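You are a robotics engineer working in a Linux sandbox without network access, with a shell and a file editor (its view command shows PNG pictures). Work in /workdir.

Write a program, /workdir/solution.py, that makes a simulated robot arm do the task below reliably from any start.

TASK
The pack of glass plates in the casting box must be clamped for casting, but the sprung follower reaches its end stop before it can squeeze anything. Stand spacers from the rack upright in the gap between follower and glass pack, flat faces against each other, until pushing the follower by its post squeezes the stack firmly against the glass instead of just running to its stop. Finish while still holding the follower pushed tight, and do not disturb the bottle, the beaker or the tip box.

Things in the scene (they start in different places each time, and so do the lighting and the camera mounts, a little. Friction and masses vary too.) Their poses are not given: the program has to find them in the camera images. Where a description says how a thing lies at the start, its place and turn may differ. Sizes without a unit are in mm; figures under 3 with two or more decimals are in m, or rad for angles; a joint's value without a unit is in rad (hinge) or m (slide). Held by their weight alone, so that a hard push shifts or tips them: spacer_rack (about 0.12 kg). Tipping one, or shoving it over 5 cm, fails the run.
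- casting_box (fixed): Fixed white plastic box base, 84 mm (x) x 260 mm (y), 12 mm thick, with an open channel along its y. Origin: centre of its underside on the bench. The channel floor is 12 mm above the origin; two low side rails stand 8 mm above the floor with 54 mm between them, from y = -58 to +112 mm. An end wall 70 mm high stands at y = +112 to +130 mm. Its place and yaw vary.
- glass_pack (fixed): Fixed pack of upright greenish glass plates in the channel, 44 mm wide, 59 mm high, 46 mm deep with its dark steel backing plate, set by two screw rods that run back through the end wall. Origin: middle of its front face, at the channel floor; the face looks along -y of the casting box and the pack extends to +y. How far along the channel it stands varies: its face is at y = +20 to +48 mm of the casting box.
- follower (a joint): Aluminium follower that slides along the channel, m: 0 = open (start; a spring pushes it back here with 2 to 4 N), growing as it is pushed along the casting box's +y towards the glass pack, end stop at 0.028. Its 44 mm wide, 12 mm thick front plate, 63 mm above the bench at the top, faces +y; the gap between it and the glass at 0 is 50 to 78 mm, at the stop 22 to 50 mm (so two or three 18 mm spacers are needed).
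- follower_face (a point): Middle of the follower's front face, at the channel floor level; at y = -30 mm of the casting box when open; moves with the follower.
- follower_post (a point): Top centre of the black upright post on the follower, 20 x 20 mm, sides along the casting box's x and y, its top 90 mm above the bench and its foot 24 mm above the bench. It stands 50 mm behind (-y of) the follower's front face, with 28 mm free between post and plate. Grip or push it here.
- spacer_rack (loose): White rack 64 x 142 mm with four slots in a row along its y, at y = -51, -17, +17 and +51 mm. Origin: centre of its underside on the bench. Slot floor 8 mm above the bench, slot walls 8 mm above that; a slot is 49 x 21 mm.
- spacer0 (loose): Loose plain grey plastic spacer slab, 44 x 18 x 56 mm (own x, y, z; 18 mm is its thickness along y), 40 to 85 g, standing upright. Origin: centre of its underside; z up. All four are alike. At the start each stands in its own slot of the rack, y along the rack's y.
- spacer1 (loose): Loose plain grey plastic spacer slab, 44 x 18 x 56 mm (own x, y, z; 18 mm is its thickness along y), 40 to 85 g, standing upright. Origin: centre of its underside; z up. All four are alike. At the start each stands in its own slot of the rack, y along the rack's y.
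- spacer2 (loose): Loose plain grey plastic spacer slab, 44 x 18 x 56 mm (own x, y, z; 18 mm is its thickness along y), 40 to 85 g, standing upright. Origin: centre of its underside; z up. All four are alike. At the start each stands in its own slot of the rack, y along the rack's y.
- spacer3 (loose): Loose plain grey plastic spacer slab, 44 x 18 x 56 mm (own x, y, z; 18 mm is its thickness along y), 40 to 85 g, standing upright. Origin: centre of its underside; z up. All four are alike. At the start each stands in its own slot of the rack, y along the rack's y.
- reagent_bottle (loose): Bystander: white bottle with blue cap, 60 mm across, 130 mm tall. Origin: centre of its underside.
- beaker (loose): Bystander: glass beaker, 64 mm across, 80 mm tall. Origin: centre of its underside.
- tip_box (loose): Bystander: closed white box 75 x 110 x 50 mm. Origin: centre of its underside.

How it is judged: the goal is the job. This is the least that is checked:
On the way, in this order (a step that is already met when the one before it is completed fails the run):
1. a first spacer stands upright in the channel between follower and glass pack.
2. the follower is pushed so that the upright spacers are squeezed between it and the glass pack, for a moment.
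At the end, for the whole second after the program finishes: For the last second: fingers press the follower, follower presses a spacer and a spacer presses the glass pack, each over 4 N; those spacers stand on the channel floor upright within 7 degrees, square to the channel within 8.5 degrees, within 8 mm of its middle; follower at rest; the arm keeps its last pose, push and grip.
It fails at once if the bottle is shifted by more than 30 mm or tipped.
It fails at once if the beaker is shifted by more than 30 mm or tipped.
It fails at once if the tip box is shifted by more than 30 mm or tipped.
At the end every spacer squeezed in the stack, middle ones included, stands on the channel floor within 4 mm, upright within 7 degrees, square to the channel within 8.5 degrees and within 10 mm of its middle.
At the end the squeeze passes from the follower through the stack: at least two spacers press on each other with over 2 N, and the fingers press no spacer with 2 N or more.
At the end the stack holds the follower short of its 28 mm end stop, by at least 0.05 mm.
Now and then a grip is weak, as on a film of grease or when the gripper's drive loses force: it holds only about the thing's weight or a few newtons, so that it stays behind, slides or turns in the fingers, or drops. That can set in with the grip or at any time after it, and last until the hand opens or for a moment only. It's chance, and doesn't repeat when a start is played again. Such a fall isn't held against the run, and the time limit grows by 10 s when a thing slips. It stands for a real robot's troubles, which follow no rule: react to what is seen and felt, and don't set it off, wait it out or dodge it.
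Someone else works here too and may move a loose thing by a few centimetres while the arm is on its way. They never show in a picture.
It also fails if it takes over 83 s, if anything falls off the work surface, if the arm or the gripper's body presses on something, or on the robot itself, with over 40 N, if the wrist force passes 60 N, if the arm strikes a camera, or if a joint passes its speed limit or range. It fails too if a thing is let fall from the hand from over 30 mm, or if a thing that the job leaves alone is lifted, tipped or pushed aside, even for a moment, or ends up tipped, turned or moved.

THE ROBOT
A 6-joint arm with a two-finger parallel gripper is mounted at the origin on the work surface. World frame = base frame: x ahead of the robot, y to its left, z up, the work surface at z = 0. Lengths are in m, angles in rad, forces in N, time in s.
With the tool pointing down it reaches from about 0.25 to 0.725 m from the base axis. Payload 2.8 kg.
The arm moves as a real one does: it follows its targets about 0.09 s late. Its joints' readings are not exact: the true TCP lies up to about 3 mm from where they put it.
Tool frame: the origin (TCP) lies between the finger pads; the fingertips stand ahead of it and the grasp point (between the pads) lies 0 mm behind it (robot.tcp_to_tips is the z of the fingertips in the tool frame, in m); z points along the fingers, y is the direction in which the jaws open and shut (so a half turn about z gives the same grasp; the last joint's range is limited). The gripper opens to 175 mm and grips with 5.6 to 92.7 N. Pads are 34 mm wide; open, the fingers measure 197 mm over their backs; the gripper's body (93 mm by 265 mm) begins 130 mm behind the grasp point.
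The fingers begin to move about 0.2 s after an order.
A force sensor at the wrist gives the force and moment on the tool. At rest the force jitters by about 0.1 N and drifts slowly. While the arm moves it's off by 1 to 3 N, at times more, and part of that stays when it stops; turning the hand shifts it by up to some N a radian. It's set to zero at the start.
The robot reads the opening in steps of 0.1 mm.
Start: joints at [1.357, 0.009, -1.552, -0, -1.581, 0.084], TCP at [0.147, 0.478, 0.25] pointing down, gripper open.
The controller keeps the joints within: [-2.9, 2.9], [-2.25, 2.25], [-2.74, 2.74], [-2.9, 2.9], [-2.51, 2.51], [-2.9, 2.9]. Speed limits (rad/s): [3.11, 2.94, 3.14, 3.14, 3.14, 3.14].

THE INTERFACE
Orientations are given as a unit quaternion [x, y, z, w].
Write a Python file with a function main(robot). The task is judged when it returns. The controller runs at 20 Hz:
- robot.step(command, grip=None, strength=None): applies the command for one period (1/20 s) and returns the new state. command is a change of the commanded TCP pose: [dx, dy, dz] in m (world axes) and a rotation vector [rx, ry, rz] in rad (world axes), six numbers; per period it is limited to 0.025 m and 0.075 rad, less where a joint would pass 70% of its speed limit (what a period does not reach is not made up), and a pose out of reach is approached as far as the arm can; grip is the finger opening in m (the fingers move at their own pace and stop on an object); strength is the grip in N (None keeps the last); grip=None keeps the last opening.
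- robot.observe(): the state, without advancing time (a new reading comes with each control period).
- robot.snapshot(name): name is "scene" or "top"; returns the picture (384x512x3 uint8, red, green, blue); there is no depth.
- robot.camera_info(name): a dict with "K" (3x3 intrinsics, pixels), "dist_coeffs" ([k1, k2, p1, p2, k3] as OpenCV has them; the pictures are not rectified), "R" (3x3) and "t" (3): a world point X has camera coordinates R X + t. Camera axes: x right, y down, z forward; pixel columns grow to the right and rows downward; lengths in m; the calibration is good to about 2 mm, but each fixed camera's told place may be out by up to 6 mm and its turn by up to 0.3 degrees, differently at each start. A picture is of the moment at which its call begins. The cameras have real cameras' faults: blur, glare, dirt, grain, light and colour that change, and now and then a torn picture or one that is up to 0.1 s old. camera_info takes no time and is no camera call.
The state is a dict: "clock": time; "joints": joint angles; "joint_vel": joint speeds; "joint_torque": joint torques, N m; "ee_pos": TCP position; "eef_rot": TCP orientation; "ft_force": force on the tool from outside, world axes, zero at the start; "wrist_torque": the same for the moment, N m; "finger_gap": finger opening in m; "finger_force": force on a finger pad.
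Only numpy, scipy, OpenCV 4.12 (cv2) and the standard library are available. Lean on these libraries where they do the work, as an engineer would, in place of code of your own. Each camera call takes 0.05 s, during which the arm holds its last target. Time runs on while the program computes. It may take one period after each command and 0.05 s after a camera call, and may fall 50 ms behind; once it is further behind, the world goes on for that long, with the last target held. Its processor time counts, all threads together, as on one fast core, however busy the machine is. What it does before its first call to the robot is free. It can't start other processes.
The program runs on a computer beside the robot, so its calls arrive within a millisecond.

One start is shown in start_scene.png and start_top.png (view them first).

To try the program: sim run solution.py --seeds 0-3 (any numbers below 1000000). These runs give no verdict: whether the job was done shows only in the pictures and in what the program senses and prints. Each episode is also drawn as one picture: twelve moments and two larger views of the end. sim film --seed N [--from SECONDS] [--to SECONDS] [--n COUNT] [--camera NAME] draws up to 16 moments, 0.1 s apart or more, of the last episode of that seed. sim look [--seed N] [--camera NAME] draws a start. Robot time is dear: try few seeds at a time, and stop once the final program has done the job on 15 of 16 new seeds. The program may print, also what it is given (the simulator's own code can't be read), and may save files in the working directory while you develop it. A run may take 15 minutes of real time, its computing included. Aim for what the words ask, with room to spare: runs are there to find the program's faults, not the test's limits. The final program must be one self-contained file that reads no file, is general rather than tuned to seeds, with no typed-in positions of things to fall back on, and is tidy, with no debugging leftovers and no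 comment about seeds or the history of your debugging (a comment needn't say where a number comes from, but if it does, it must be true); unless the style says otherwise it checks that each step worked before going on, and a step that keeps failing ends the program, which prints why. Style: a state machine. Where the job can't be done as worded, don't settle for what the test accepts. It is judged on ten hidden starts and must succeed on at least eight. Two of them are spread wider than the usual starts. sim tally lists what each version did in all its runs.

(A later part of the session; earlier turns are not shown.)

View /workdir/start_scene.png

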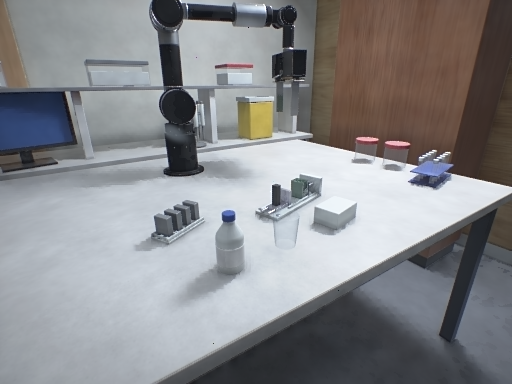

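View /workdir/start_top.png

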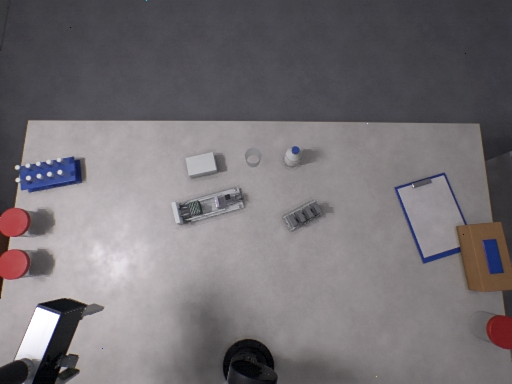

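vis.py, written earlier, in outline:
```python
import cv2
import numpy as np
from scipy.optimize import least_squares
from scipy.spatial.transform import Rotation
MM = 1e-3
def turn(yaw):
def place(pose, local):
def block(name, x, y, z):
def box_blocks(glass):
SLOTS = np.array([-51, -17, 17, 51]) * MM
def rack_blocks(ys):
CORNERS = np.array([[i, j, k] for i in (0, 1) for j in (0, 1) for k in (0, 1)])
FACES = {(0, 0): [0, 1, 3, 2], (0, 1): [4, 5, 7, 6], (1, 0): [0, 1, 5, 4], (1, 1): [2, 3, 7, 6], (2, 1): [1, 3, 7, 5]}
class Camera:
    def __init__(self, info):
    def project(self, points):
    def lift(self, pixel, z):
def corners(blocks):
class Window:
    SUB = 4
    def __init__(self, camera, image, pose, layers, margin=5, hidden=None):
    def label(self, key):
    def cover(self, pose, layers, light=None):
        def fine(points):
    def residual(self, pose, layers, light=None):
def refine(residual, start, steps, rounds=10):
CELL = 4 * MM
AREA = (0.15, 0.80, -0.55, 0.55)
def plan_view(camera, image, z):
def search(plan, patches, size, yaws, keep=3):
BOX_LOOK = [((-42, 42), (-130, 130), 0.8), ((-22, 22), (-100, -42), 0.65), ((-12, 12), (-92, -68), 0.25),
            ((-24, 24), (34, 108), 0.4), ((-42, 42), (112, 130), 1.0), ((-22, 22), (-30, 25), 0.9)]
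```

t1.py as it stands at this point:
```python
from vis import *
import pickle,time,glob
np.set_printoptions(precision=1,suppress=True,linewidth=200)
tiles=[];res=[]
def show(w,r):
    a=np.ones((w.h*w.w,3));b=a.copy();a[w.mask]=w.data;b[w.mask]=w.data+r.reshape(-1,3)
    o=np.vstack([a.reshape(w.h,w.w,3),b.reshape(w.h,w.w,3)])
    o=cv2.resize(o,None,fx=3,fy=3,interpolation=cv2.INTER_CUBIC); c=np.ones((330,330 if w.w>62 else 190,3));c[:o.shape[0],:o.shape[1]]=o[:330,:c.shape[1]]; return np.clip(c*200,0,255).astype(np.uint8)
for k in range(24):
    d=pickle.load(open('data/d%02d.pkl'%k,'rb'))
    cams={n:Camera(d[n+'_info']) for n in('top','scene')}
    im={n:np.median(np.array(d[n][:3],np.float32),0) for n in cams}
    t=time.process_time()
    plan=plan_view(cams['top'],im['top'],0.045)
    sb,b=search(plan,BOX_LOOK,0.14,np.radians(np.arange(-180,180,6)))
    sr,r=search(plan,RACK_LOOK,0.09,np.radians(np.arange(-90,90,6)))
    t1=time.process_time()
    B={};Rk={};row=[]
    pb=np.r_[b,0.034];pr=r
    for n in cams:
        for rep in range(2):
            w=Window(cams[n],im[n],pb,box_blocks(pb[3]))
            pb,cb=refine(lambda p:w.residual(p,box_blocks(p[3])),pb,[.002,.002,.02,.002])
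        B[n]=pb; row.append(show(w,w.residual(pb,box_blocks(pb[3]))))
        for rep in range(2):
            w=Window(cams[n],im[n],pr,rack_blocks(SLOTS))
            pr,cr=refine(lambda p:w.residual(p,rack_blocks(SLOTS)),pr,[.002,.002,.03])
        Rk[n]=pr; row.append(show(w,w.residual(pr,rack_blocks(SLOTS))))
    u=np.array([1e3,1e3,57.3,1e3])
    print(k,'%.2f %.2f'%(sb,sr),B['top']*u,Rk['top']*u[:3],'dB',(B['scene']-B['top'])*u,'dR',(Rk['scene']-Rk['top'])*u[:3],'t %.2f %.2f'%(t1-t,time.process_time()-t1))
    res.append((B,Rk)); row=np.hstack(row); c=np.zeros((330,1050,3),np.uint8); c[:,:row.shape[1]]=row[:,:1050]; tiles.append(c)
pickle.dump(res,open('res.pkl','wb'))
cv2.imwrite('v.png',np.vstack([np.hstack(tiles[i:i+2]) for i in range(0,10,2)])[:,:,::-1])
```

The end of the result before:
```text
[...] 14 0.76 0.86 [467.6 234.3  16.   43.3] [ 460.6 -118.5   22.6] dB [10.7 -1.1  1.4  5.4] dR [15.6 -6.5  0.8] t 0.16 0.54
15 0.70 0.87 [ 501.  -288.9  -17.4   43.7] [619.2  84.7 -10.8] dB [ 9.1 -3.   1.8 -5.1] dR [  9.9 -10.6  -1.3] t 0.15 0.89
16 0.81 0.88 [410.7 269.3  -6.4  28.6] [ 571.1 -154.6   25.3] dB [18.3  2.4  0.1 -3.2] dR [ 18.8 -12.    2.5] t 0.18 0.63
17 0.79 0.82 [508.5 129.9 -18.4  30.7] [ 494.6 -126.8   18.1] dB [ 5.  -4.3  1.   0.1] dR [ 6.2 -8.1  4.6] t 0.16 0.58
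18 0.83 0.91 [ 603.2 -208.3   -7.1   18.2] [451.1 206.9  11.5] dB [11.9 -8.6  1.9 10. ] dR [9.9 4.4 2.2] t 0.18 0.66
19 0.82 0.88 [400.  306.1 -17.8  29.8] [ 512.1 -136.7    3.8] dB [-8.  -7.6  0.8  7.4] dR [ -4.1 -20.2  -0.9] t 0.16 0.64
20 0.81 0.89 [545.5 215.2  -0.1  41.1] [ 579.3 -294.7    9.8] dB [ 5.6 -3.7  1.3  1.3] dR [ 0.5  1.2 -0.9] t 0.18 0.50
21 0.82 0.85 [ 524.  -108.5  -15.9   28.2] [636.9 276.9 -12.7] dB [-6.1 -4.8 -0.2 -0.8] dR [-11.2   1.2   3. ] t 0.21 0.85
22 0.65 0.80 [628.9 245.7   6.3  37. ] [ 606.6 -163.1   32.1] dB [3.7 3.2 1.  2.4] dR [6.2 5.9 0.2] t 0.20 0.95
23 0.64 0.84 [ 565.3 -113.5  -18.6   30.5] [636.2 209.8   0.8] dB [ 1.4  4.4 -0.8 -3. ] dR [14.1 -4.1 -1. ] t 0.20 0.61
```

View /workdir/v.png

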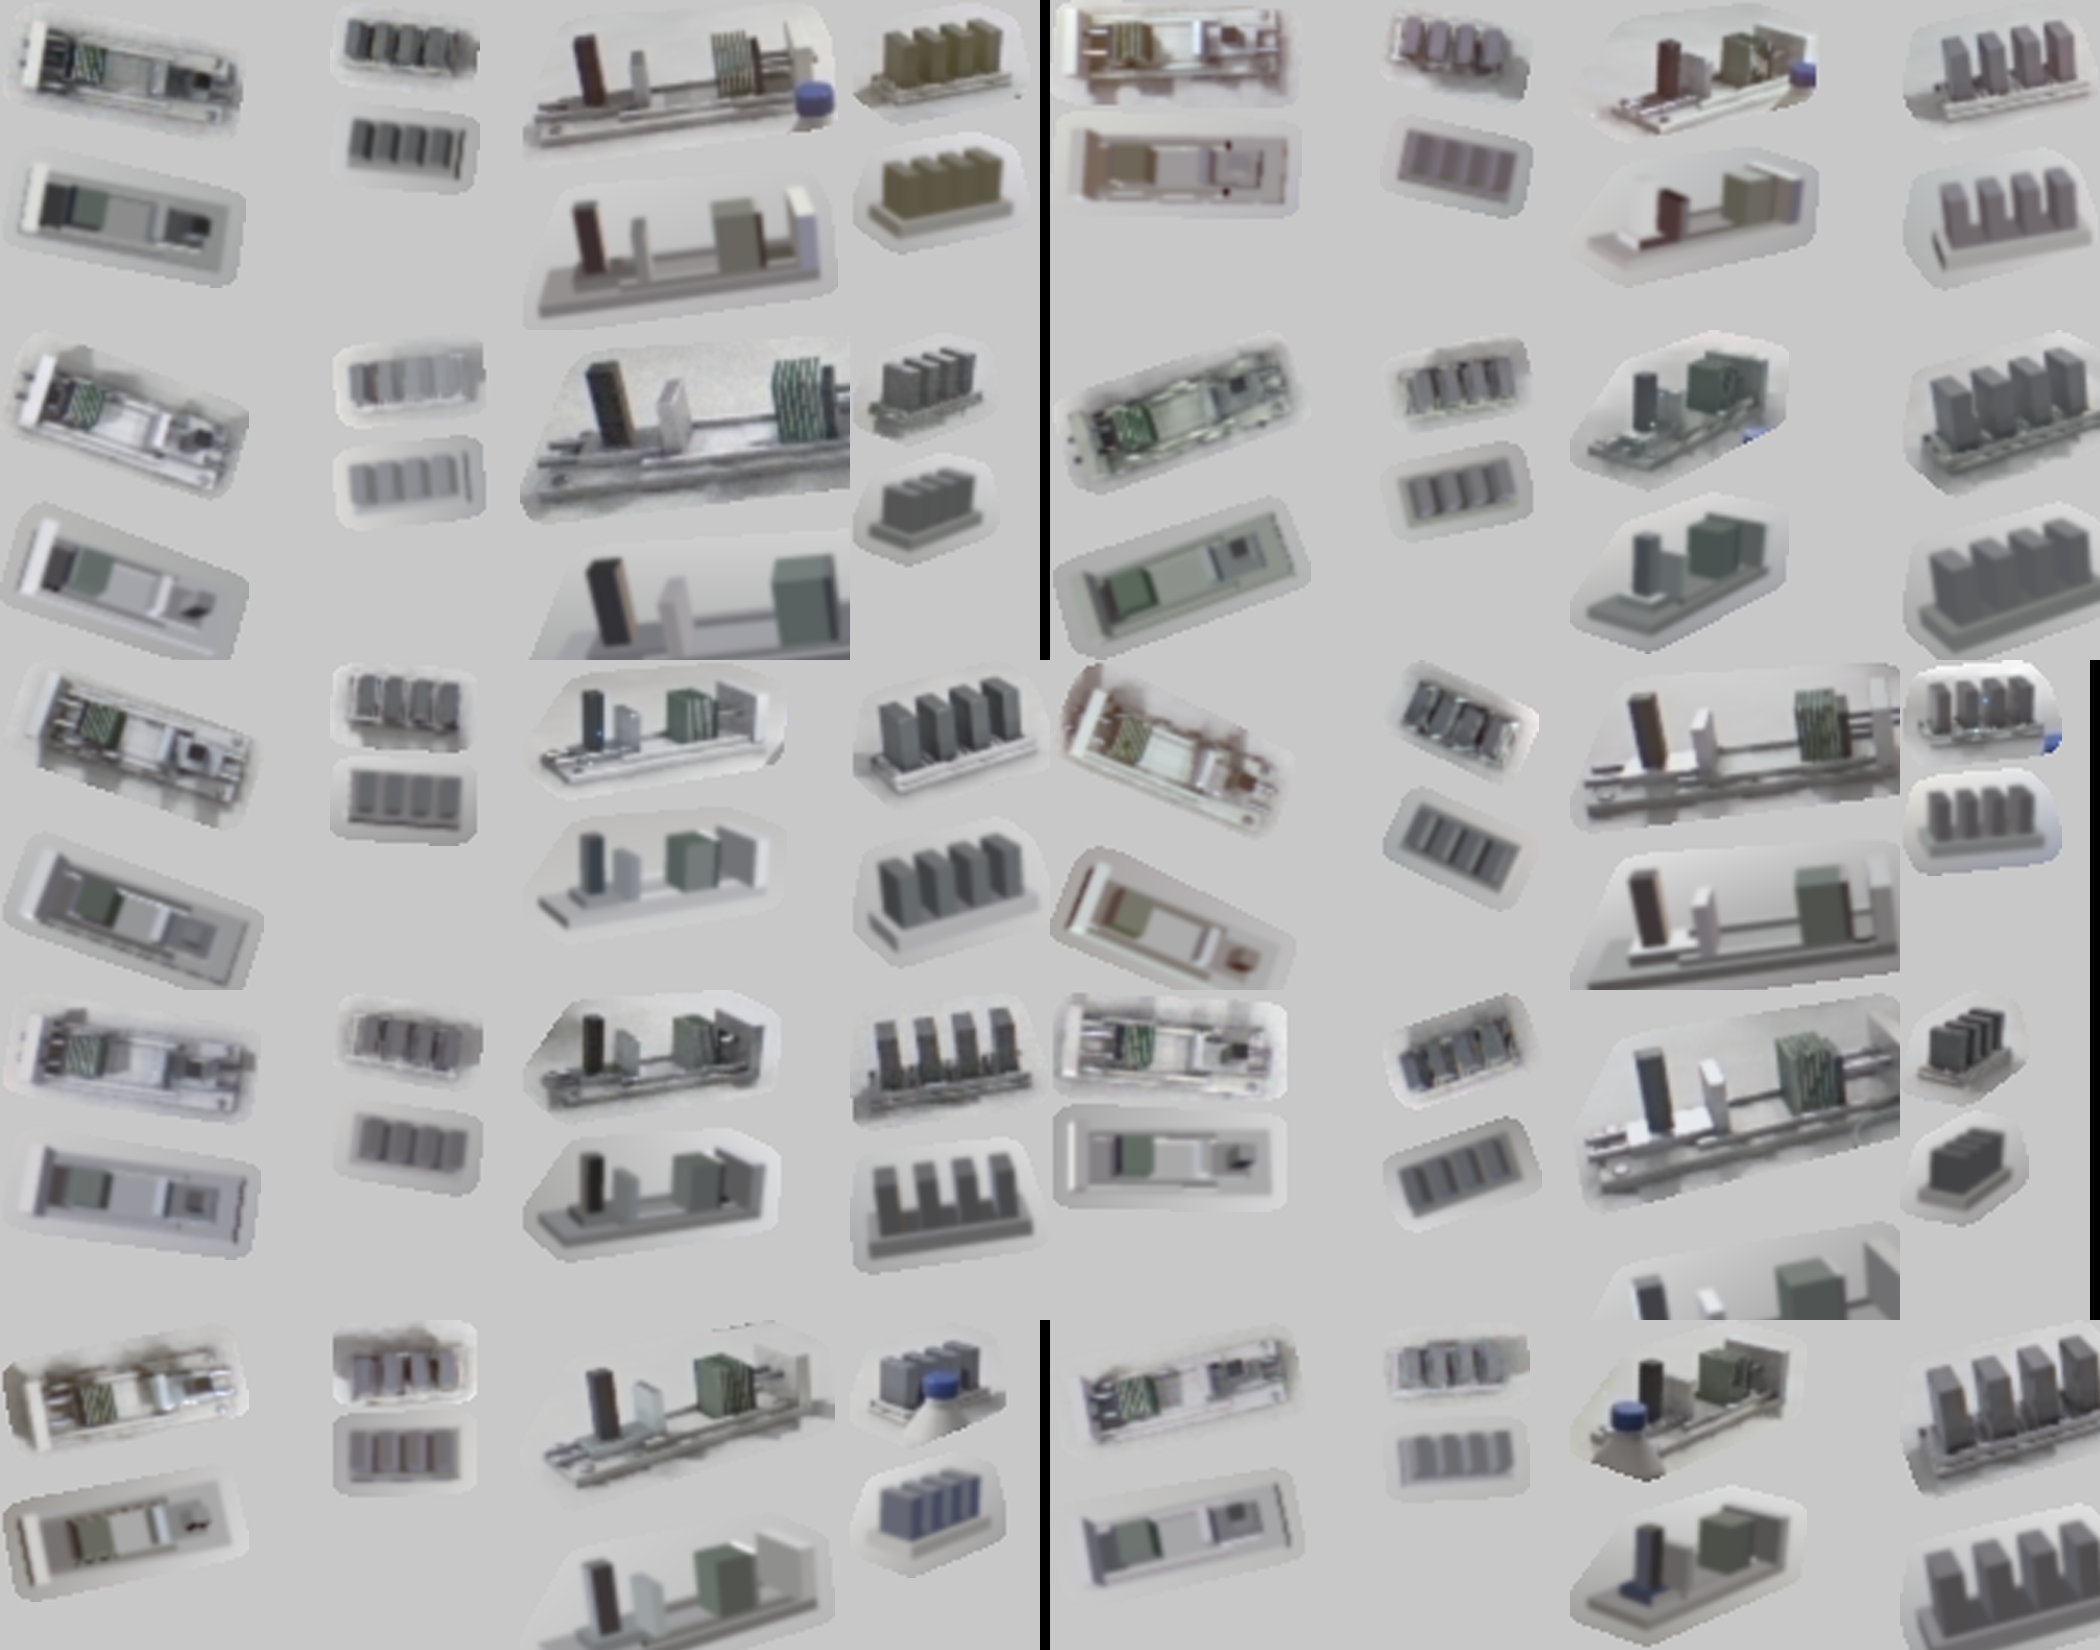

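```bash
cd /workdir; cat > t2.py <<'E'
from vis import *
import pickle
res=pickle.load(open('res.pkl','rb'))
T=[];A=[]
for k in range(24):
    d=pickle.load(open('data/d%02d.pkl'%k,'rb'));c=Camera(d['top_info']);im=np.median(np.array(d['top'],np.float32),0)
    def rect(p,z,hx,hy,s):
        gx,gy=np.meshgrid(np.arange(hx,-hx,-s),np.arange(hy,-hy,-s),indexing='ij')
        px=c.project(place(p,np.dstack([gx,gy,gx*0+z]).reshape(-1,3))).reshape(*gx.shape,2).astype(np.float32)
        o=cv2.remap(im,px,None,cv2.INTER_CUBIC);return o/np.percentile(o,80,axis=(0,1))*200
    T.append(rect(res[k][1]['top'],0.064,.07,.12,.0006)); A.append(rect(res[k][0]['top'],0.015,.07,.16,.0004))
o=np.vstack([np.hstack(T[i:i+4]) for i in range(0,24,4)]); m=np.mean(A,0); c=np.zeros((m.shape[0],o.shape[1],3));c[:,:m.shape[1]]=m
cv2.imwrite('v.png',np.clip(np.vstack([o,c]),0,255)[:,:,::-1].astype(np.uint8))
E
python3 t2.py
```

View /workdir/v.png

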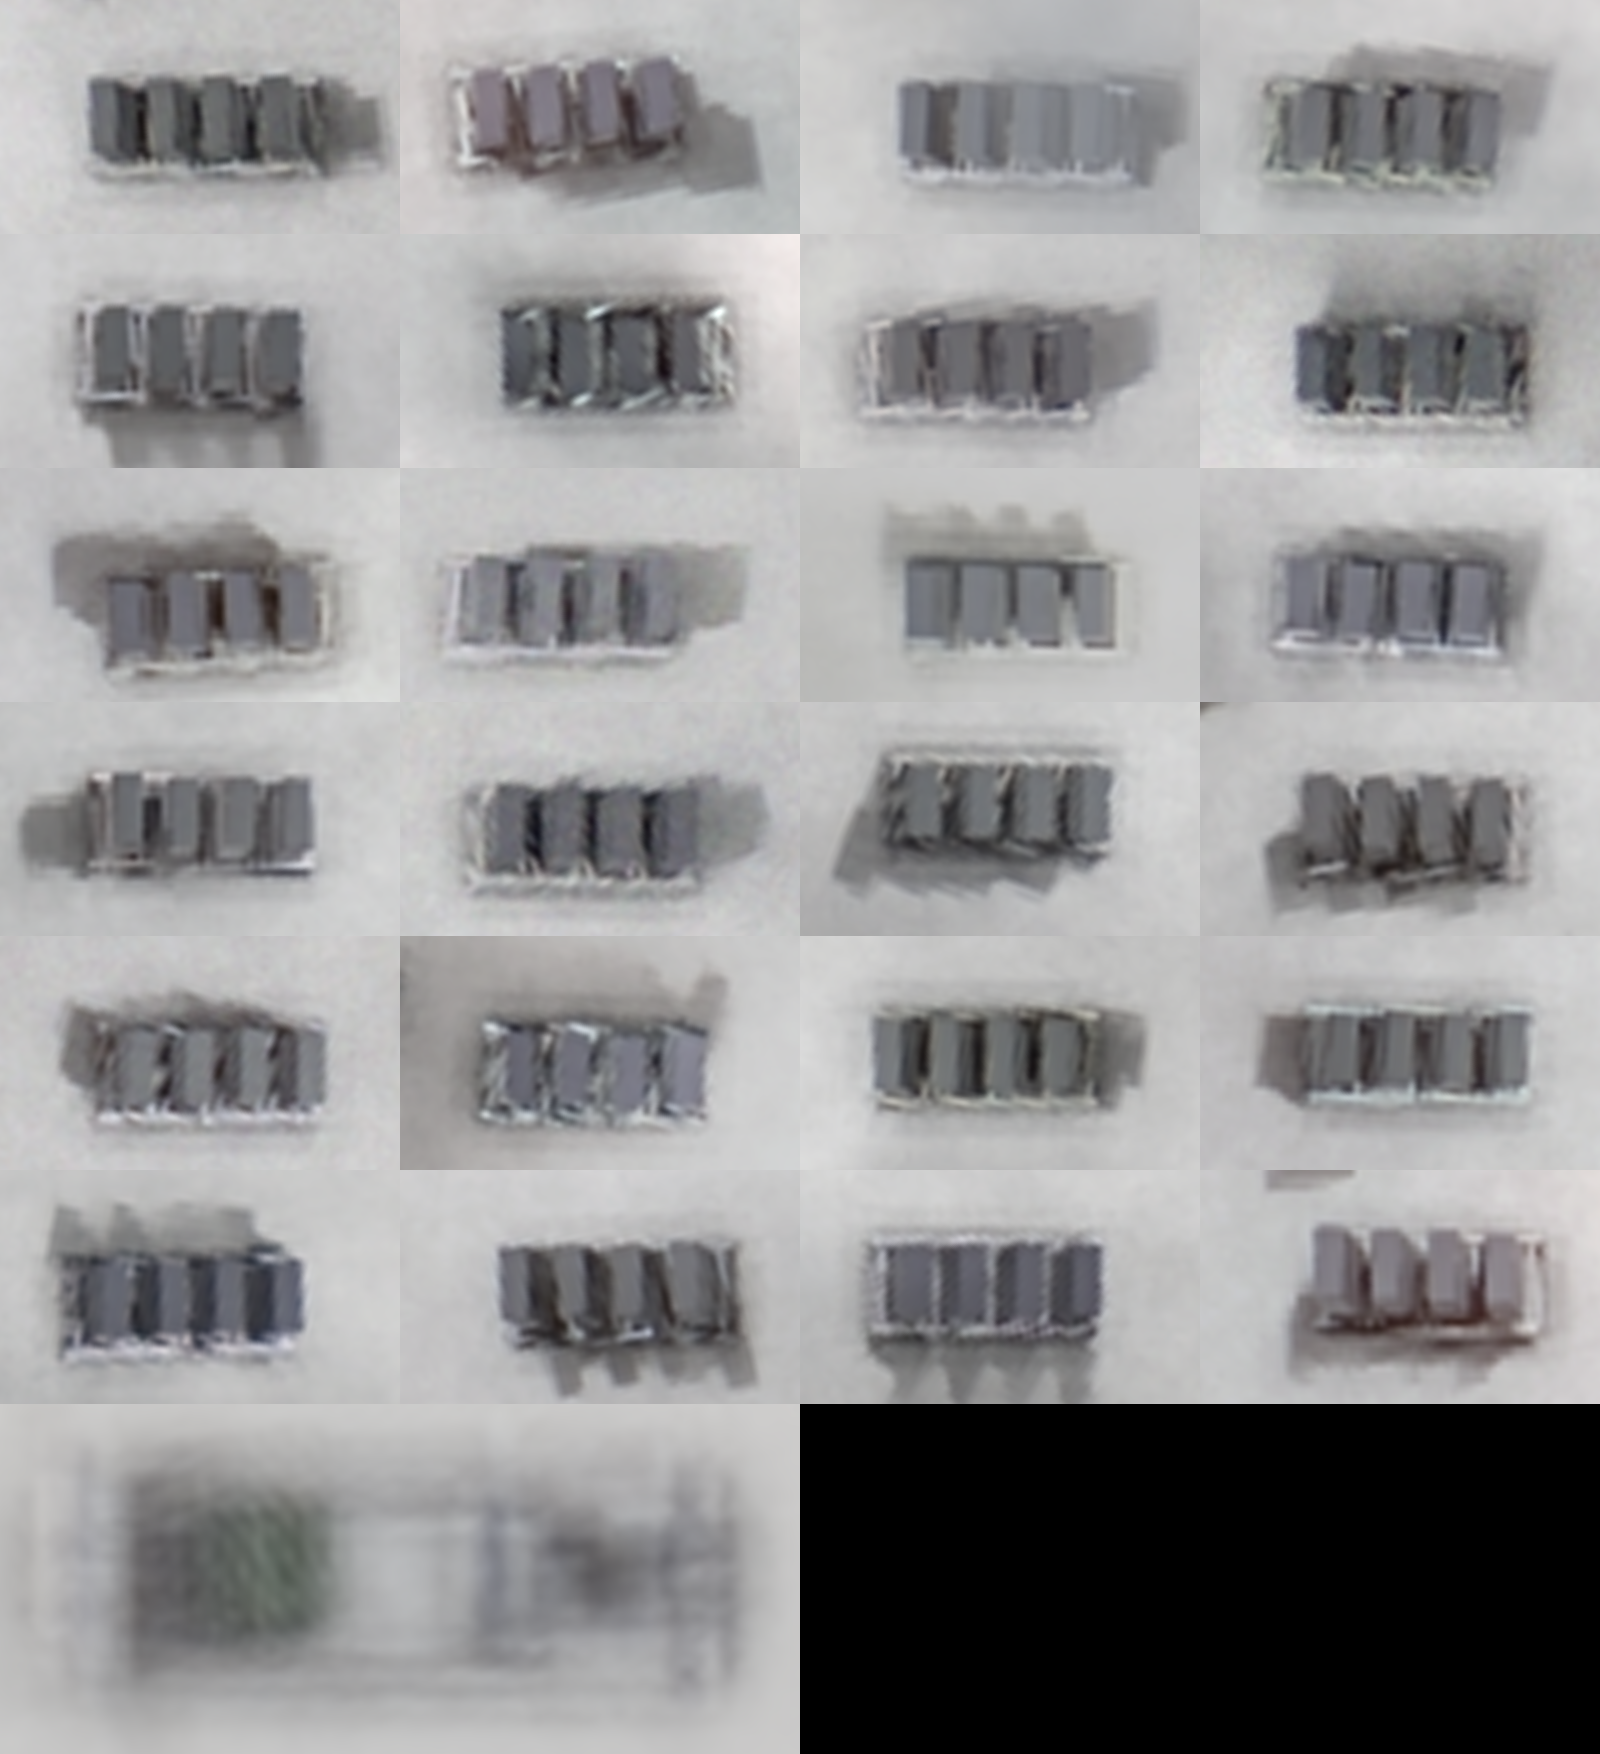

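```bash
cd /workdir; cat > vis2.py <<'E'
from vis import *
from scipy.optimize import minimize
SHADE={"base":.85,"rail":.8,"carriage":.7,"post":.3,"plate":.8,"glass":.5,"steel":.35,"wall":.9,"well":.6,"rack":.75,"spacer":.5,"shadow":.7}
class Win(Window):
    SUB=3
    BLUR=0.55
    def __init__(self,camera,image,pose,layers,margin=6,hidden=None):
        self.camera = camera
        px = camera.project(place(pose, corners(sum(layers, [])).reshape(-1, 3)))
        self.origin = np.maximum(px.min(0).astype(int) - margin, 0)
        x1, y1 = np.minimum(px.max(0).astype(int) + margin + 2, image.shape[1::-1])
        crop = np.s_[self.origin[1]:y1, self.origin[0]:x1]
        patch = image[crop]
        self.h, self.w = patch.shape[:2]
        mask = np.zeros((self.h, self.w), np.uint8)
        cv2.fillConvexPoly(mask, cv2.convexHull(np.round(px - self.origin).astype(np.int32)), 1)
        mask = cv2.dilate(mask, cv2.getStructuringElement(cv2.MORPH_ELLIPSE, (2 * margin + 1,) * 2)) > 0
        if hidden is not None:
            mask &= ~hidden[crop]
        self.mask = mask.ravel()
        self.data = (patch / np.percentile(patch, 75, axis=(0, 1))).reshape(-1, 3)[self.mask].astype(np.float32)
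        v, u = np.mgrid[:self.h, :self.w]
        self.ramp = np.c_[u.ravel() / self.w - 0.5, v.ravel() / self.h - 0.5][self.mask].astype(np.float32)
        v, u = np.mgrid[:self.h * self.SUB, :self.w * self.SUB] // self.SUB
        self.cell = (v * self.w + u).ravel()
        self.names = {}
    def cover(self, pose, layers, light=None):
        eye = (self.camera.centre - [pose[0], pose[1], 0]) @ turn(pose[2])
        blocks = [b for layer in layers for b in sorted(layer, key=lambda b: -abs(b[1][1].mean() - eye[1]))]
        world = place(pose, corners(blocks).reshape(-1, 3))
        def fine(points):
            px = (self.camera.project(points) - self.origin + 0.5) * self.SUB - 0.5
            return np.round(px * 16).astype(np.int32).reshape(-1, 8, 2)
        canvas = np.zeros((self.h * self.SUB, self.w * self.SUB), np.uint8)
        if light is not None:
            for outline in fine(world + world[:, 2:] * [light[0], light[1], -1]):
                cv2.fillConvexPoly(canvas, cv2.convexHull(outline), self.label(("shadow",)), shift=4)
        for (name, b), px in zip(blocks, fine(world)):
            for (axis, side), quad in FACES.items():
                if (eye[axis] > b[axis, 1]) if side else (eye[axis] < b[axis, 0]):
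                    cv2.fillConvexPoly(canvas, px[quad], self.label((name, axis, side) if name not in ('rack','base','rail') else (name,)), shift=4)
        n = len(self.names) + 1
        cover = np.bincount(self.cell * n + canvas.ravel(), minlength=self.h * self.w * n).astype(np.float32)
        cover = cv2.GaussianBlur(cover.reshape(self.h, self.w, n), (3, 3), self.BLUR) / self.SUB ** 2
        return cover.reshape(-1, n)[self.mask]
    def cost(self,pose,layers,light=None):
        cover=self.cover(pose,layers,light)
        A=np.hstack([cover,self.ramp*cover[:,:1]])
        prior=np.array([1.0]+[SHADE[k[0]] for k in self.names]+[0,0])[:,None]
        self.colours=np.linalg.solve(A.T@A+1.5*np.eye(A.shape[1]),A.T@self.data+1.5*prior)
        self.r=A@self.colours.astype(np.float32)-self.data
        e=(self.r**2).mean(1)
        var=(e@cover+5*e.mean())/(cover.sum(0)+5)+0.015**2
        v=cover@var
        return float(np.sum(0.5*np.log(v)+2.5*np.log1p(e/(3*v))))
def descend(cost,start,steps,evals=120):
    start,steps=np.asarray(start,float),np.asarray(steps,float);n=len(start)
    fit=minimize(lambda u:cost(start+u*steps),np.zeros(n),method='Nelder-Mead',options=dict(initial_simplex=np.vstack([np.zeros(n),np.eye(n)])-1/(n+1),maxfev=evals,xatol=0.08,fatol=1))
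    return start+fit.x*steps,fit.fun
def bottle_mask(cam,image):
    r,g,b=np.moveaxis(cv2.GaussianBlur(image/np.median(image[200:300,100:350],axis=(0,1)).astype(np.float32),(0,0),1),2,0)
    blue=(b-(r+g)/2)
    n,lab,stats,cen=cv2.connectedComponentsWithStats((blue>0.15).astype(np.uint8))
    best=None
    for i in range(1,n):
        p=cam.lift(cen[i],0.122)
        if 30<stats[i,4]<400 and 0.4<p[0]<0.95 and abs(p[1])<0.5:
            s=blue[lab==i].sum()
            if best is None or s>best[0]: best=(s,p)
    m=np.zeros(image.shape[:2],np.uint8)
    if best:
        p=best[1];a=np.linspace(0,2*np.pi,12)
        pts=[[p[0]+r*np.cos(t),p[1]+r*np.sin(t),z] for r,z in((.034,0),(.034,.088),(.019,.134)) for t in a]
        cv2.fillConvexPoly(m,cv2.convexHull(np.round(cam.project(pts)).astype(np.int32)),1)
    return m>0
E
cat > t3.py <<'E'
from vis2 import *
import pickle,time,glob,sys,itertools
from multiprocessing import Pool
np.set_printoptions(precision=1,suppress=True,linewidth=200)
def show(w):
    a=np.ones((w.h*w.w,3));b=a.copy();a[w.mask]=w.data;b[w.mask]=w.data+w.r
    o=np.vstack([a.reshape(w.h,w.w,3),b.reshape(w.h,w.w,3)])
    o=cv2.resize(o,None,fx=3,fy=3,interpolation=cv2.INTER_CUBIC); c=np.ones((330,330 if w.w>62 else 190,3));c[:o.shape[0],:o.shape[1]]=o[:330,:c.shape[1]]; return np.clip(c*200,0,255).astype(np.uint8)
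def one(k):
    d=pickle.load(open('data/d%02d.pkl'%k,'rb'))
    cams={n:Camera(d[n+'_info']) for n in('top','scene')}
    im={n:np.median(np.array(d[n][:3],np.float32),0) for n in cams}
    hid={'top':None,'scene':bottle_mask(cams['scene'],im['scene'])}
    t=time.process_time()
    plan=plan_view(cams['top'],im['top'],0.045)
    sb,b=search(plan,BOX_LOOK,0.14,np.radians(np.arange(-180,180,6)))
    sr,r=search(plan,RACK_LOOK,0.09,np.radians(np.arange(-90,90,6)))
    t1=time.process_time()
    B={};Rk={};row=[]
    pb=np.r_[b,0.034];pr=r
    RB=rack_blocks(SLOTS)
    w=Win(cams['top'],im['top'],pr,RB,margin=12)
    light=min(([l*np.cos(a),l*np.sin(a)] for a in np.arange(12)*np.pi/6 for l in (.5,.9)),key=lambda l:w.cost(pr,RB,l))
    light,_=descend(lambda l:w.cost(pr,RB,l),light,[.2,.2],25)
    for n in cams:
        w=Win(cams[n],im[n],pb,box_blocks(pb[3]),hidden=hid[n])
        f=lambda p:w.cost(p,box_blocks(p[3]),light)
        if n=='top':
            pb=min((np.r_[place(pb,[0,dy,0])[:2],pb[2],g] for dy in np.arange(-12,13,4)*MM for g in (.024,.034,.044)),key=f)
        else:
            pb=min((pb+[dx,dy,0,0] for dx in np.arange(-20,21,10)*MM for dy in np.arange(-15,16,5)*MM),key=f)
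        pb,cb=descend(f,pb,[.004,.004,.03,.004])
        pb,cb=descend(f,pb,[.002,.002,.015,.002],60)
        B[n]=pb; f(pb);row.append(show(w))
        if n=='scene':
            cams[n].shift=(cams[n].project(place(pb,[0,0,.05]))-cams[n].project(place(B['top'],[0,0,.05])))[0]
        w=Win(cams[n],im[n],pr,RB,hidden=hid[n])
        f=lambda p:w.cost(p,RB,light)
        pr=min((np.r_[place(pr,[dx,dy,0])[:2],pr[2]] for dy in np.arange(-12,13,3)*MM for dx in(-.004,0,.004)),key=f)
        pr,cr=descend(f,pr,[.003,.003,.05])
        Rk[n]=pr; f(pr); row.append(show(w))
    u=np.array([1e3,1e3,57.3,1e3])
    v=Rk['top'][:2]-cams['scene'].centre[:2];v/=np.linalg.norm(v);dd=Rk['scene']-Rk['top']
    m=np.r_[(B['scene']-B['top'])[2:]*u[2:],dd[:2]@v*1e3,dd[:2]@[-v[1],v[0]]*1e3,dd[2]*57.3]
    print(k,B['top']*u,Rk['top']*u[:3],'dB',(B['scene']-B['top'])[:2]*1e3,m,light,hid['scene'].sum(),'t %.2f %.2f'%(t1-t,time.process_time()-t1))
    row=np.hstack(row); c=np.zeros((330,1050,3),np.uint8); c[:,:row.shape[1]]=row[:,:1050]
    return (B,Rk),c,m
out=Pool(4).map(one,range(24))
pickle.dump([o[0] for o in out],open('res.pkl','wb'));tiles=[o[1] for o in out];M=np.array([o[2] for o in out]);print('byaw g depth lat ryaw',M.mean(0),M.std(0))
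cv2.imwrite('v0.png',np.vstack([np.hstack(tiles[i:i+2]) for i in range(0,10,2)])[:,:,::-1])
E
OMP_NUM_THREADS=1 python3 t3.py | sort -n; python3 t2.py
```

View /workdir/v.png

```text
0 [ 463.5 -197.7  -16.9   33.8] [614.3 206.5 -12.1] dB [-1.3  0.4] [3.6 2.6 2.2 3.6 3.3] [-0.1 -0.6] 1915 t 0.14 1.15
byaw g depth lat ryaw [ 0.2  0.5 -3.5  3.4  1.2] [1.9 7.  7.  8.5 2.6]
1 [526.2 259.9   2.1  46.1] [ 505.9 -146.1  -12.7] dB [24.  12.9] [  0.1 -14.2   4.8   1.    2.6] [ 0.3 -0.7] 1191 t 0.13 0.92
2 [ 564.7 -321.9  -20.9   51.1] [529.  310.1   5.4] dB [-13.7  15.7] [  2.3  -7.6 -22.6  22.7   5.9] [ 0.4 -0.6] 1386 t 0.21 1.58
3 [500.2 202.   18.1  42.6] [ 540.7 -219.1    7.5] dB [ 11.6 -12.8] [ 0.  -4.3 -9.1  8.3 -1.2] [ 0.6 -0.7] 1165 t 0.17 1.26
4 [492.1 216.3  -9.3  28.7] [ 549.6 -118.8    0.2] dB [13.8  5.7] [-1.4  1.3 -3.6  0.5  0.9] [ 0.4 -0.1] 1372 t 0.20 1.37
5 [ 488.1 -263.   -17.6   45.2] [453.3 179.3 -17.7] dB [-14.6   2.8] [ 1.9  1.2 -9.2  0.9 -1.8] [1.  0.4] 1167 t 0.19 1.39
6 [476.9 191.4  -9.3  27.2] [ 485.8 -221.7  -11.4] dB [ 1.3 -4.6] [-0.5  0.1 -2.4  0.7 -0.2] [ 0.2 -0.8] 1064 t 0.17 1.26
7 [ 598.2 -221.5   -3.5   22.5] [470.2 286.4  20.3] dB [-4.1  1.5] [ -0.2   1.7 -11.2   2.6   4.4] [0.4 0.8] 1088 t 0.17 1.19
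8 [ 457.8 -185.8   11.7   26.6] [536.3 188.9   6.3] dB [21.2 -0.4] [-1.3  0.4  2.3  7.8  5.4] [0.4 0.7] 1325 t 0.13 1.07
9 [571.6 240.5  11.   25.5] [ 625.1 -245.7   -0.5] dB [-16.6   2.1] [-0.5 12.9 -2.5 -2.  -1.1] [ 0.4 -0.8] 1130 t 0.12 0.94
10 [ 533.6 -237.1  -17.8   30.5] [447.4 208.8   4.5] dB [0.4 0.4] [-2.  -0.9 -4.2  5.   5.3] [0.5 0.4] 1584 t 0.14 1.13
11 [ 557.2 -204.8  -14.1   47.3] [488.2  91.    5.7] dB [ 0.1 16.4] [ 0.2 -3.8 -9.3 18.4  1.9] [ 0.4 -0.3] 1300 t 0.12 1.18
12 [506.6 199.1 -10.7  19.4] [ 544.  -140.6    0.2] dB [ 23.8 -16.1] [-2.3  2.2 -3.6  5.  -4. ] [0.3 0.7] 1199 t 0.17 1.25
13 [541.4 280.2 -10.   26.7] [ 554.9 -264.4  -23.1] dB [ -1.5 -10.1] [-0.6  3.3  1.5 -3.8  0.9] [-0. -1.] 1138 t 0.17 1.19
14 [471.9 250.2  15.5  29.4] [ 462.9 -119.    21.6] dB [  6.3 -14.1] [ 0.6 15.3 -7.2 -4.6  1.2] [-0.5  0.2] 1338 t 0.17 1.19
15 [ 495.3 -286.8  -18.6   46.9] [610.3  85.8 -10.7] dB [12.2 -4.7] [ 3.1 -8.4 -5.1 -4.6 -1.1] [0.4 0. ] 1088 t 0.17 1.34
16 [410.5 270.3  -6.5  28.8] [ 572.2 -151.9   25.4] dB [19.8  1.2] [ -1.1  -5.4 -13.6  16.9   3.7] [-0.1 -0.7] 1163 t 0.14 0.92
17 [508.  128.1 -20.   33.2] [ 496.  -127.8   17.8] dB [ 7.6 -3.5] [ 2.6 -2.2 -0.1  6.7  3.8] [-0.5  0.3] 2384 t 0.12 0.99
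18 [ 600.7 -225.5   -5.8   36.3] [450.2 206.3  11.5] dB [15.5  8.7] [-0.1 -8.5  8.7 10.8  1. ] [0.  0.4] 1098 t 0.14 1.12
19 [400.6 306.5 -17.8  29.9] [ 513.6 -132.3    4.4] dB [ -9.5 -19.3] [-3.9 14.6 -6.  11.2 -2.3] [ 0.1 -0.5] 1132 t 0.14 1.03
20 [546.  233.2   0.   24.3] [ 576.6 -294.8    8.3] dB [ 10.  -16.6] [-1.8  5.   7.  -5.3  0.4] [0.6 0.1] 2095 t 0.13 1.20
21 [ 524.2 -106.5  -17.6   24.7] [624.6 270.  -10.4] dB [-6.2 -7.6] [  2.    4.2   6.  -16.8   0.4] [0.5 0.3] 1216 t 0.17 1.52
22 [625.4 246.9   4.4  36.5] [ 605.7 -163.    32. ] dB [7.8 1.7] [ 3.3  3.4 -0.7 -3.1  0.6] [-0.5 -0.6] 1410 t 0.16 1.02
23 [ 582.8 -122.7  -16.3   34. ] [631.8 211.7   1.4] dB [12.3  2.5] [ 1.4 -0.5 -6.4  0.  -0.9] [0.7 0.6] 1354 t 0.13 1.26
```

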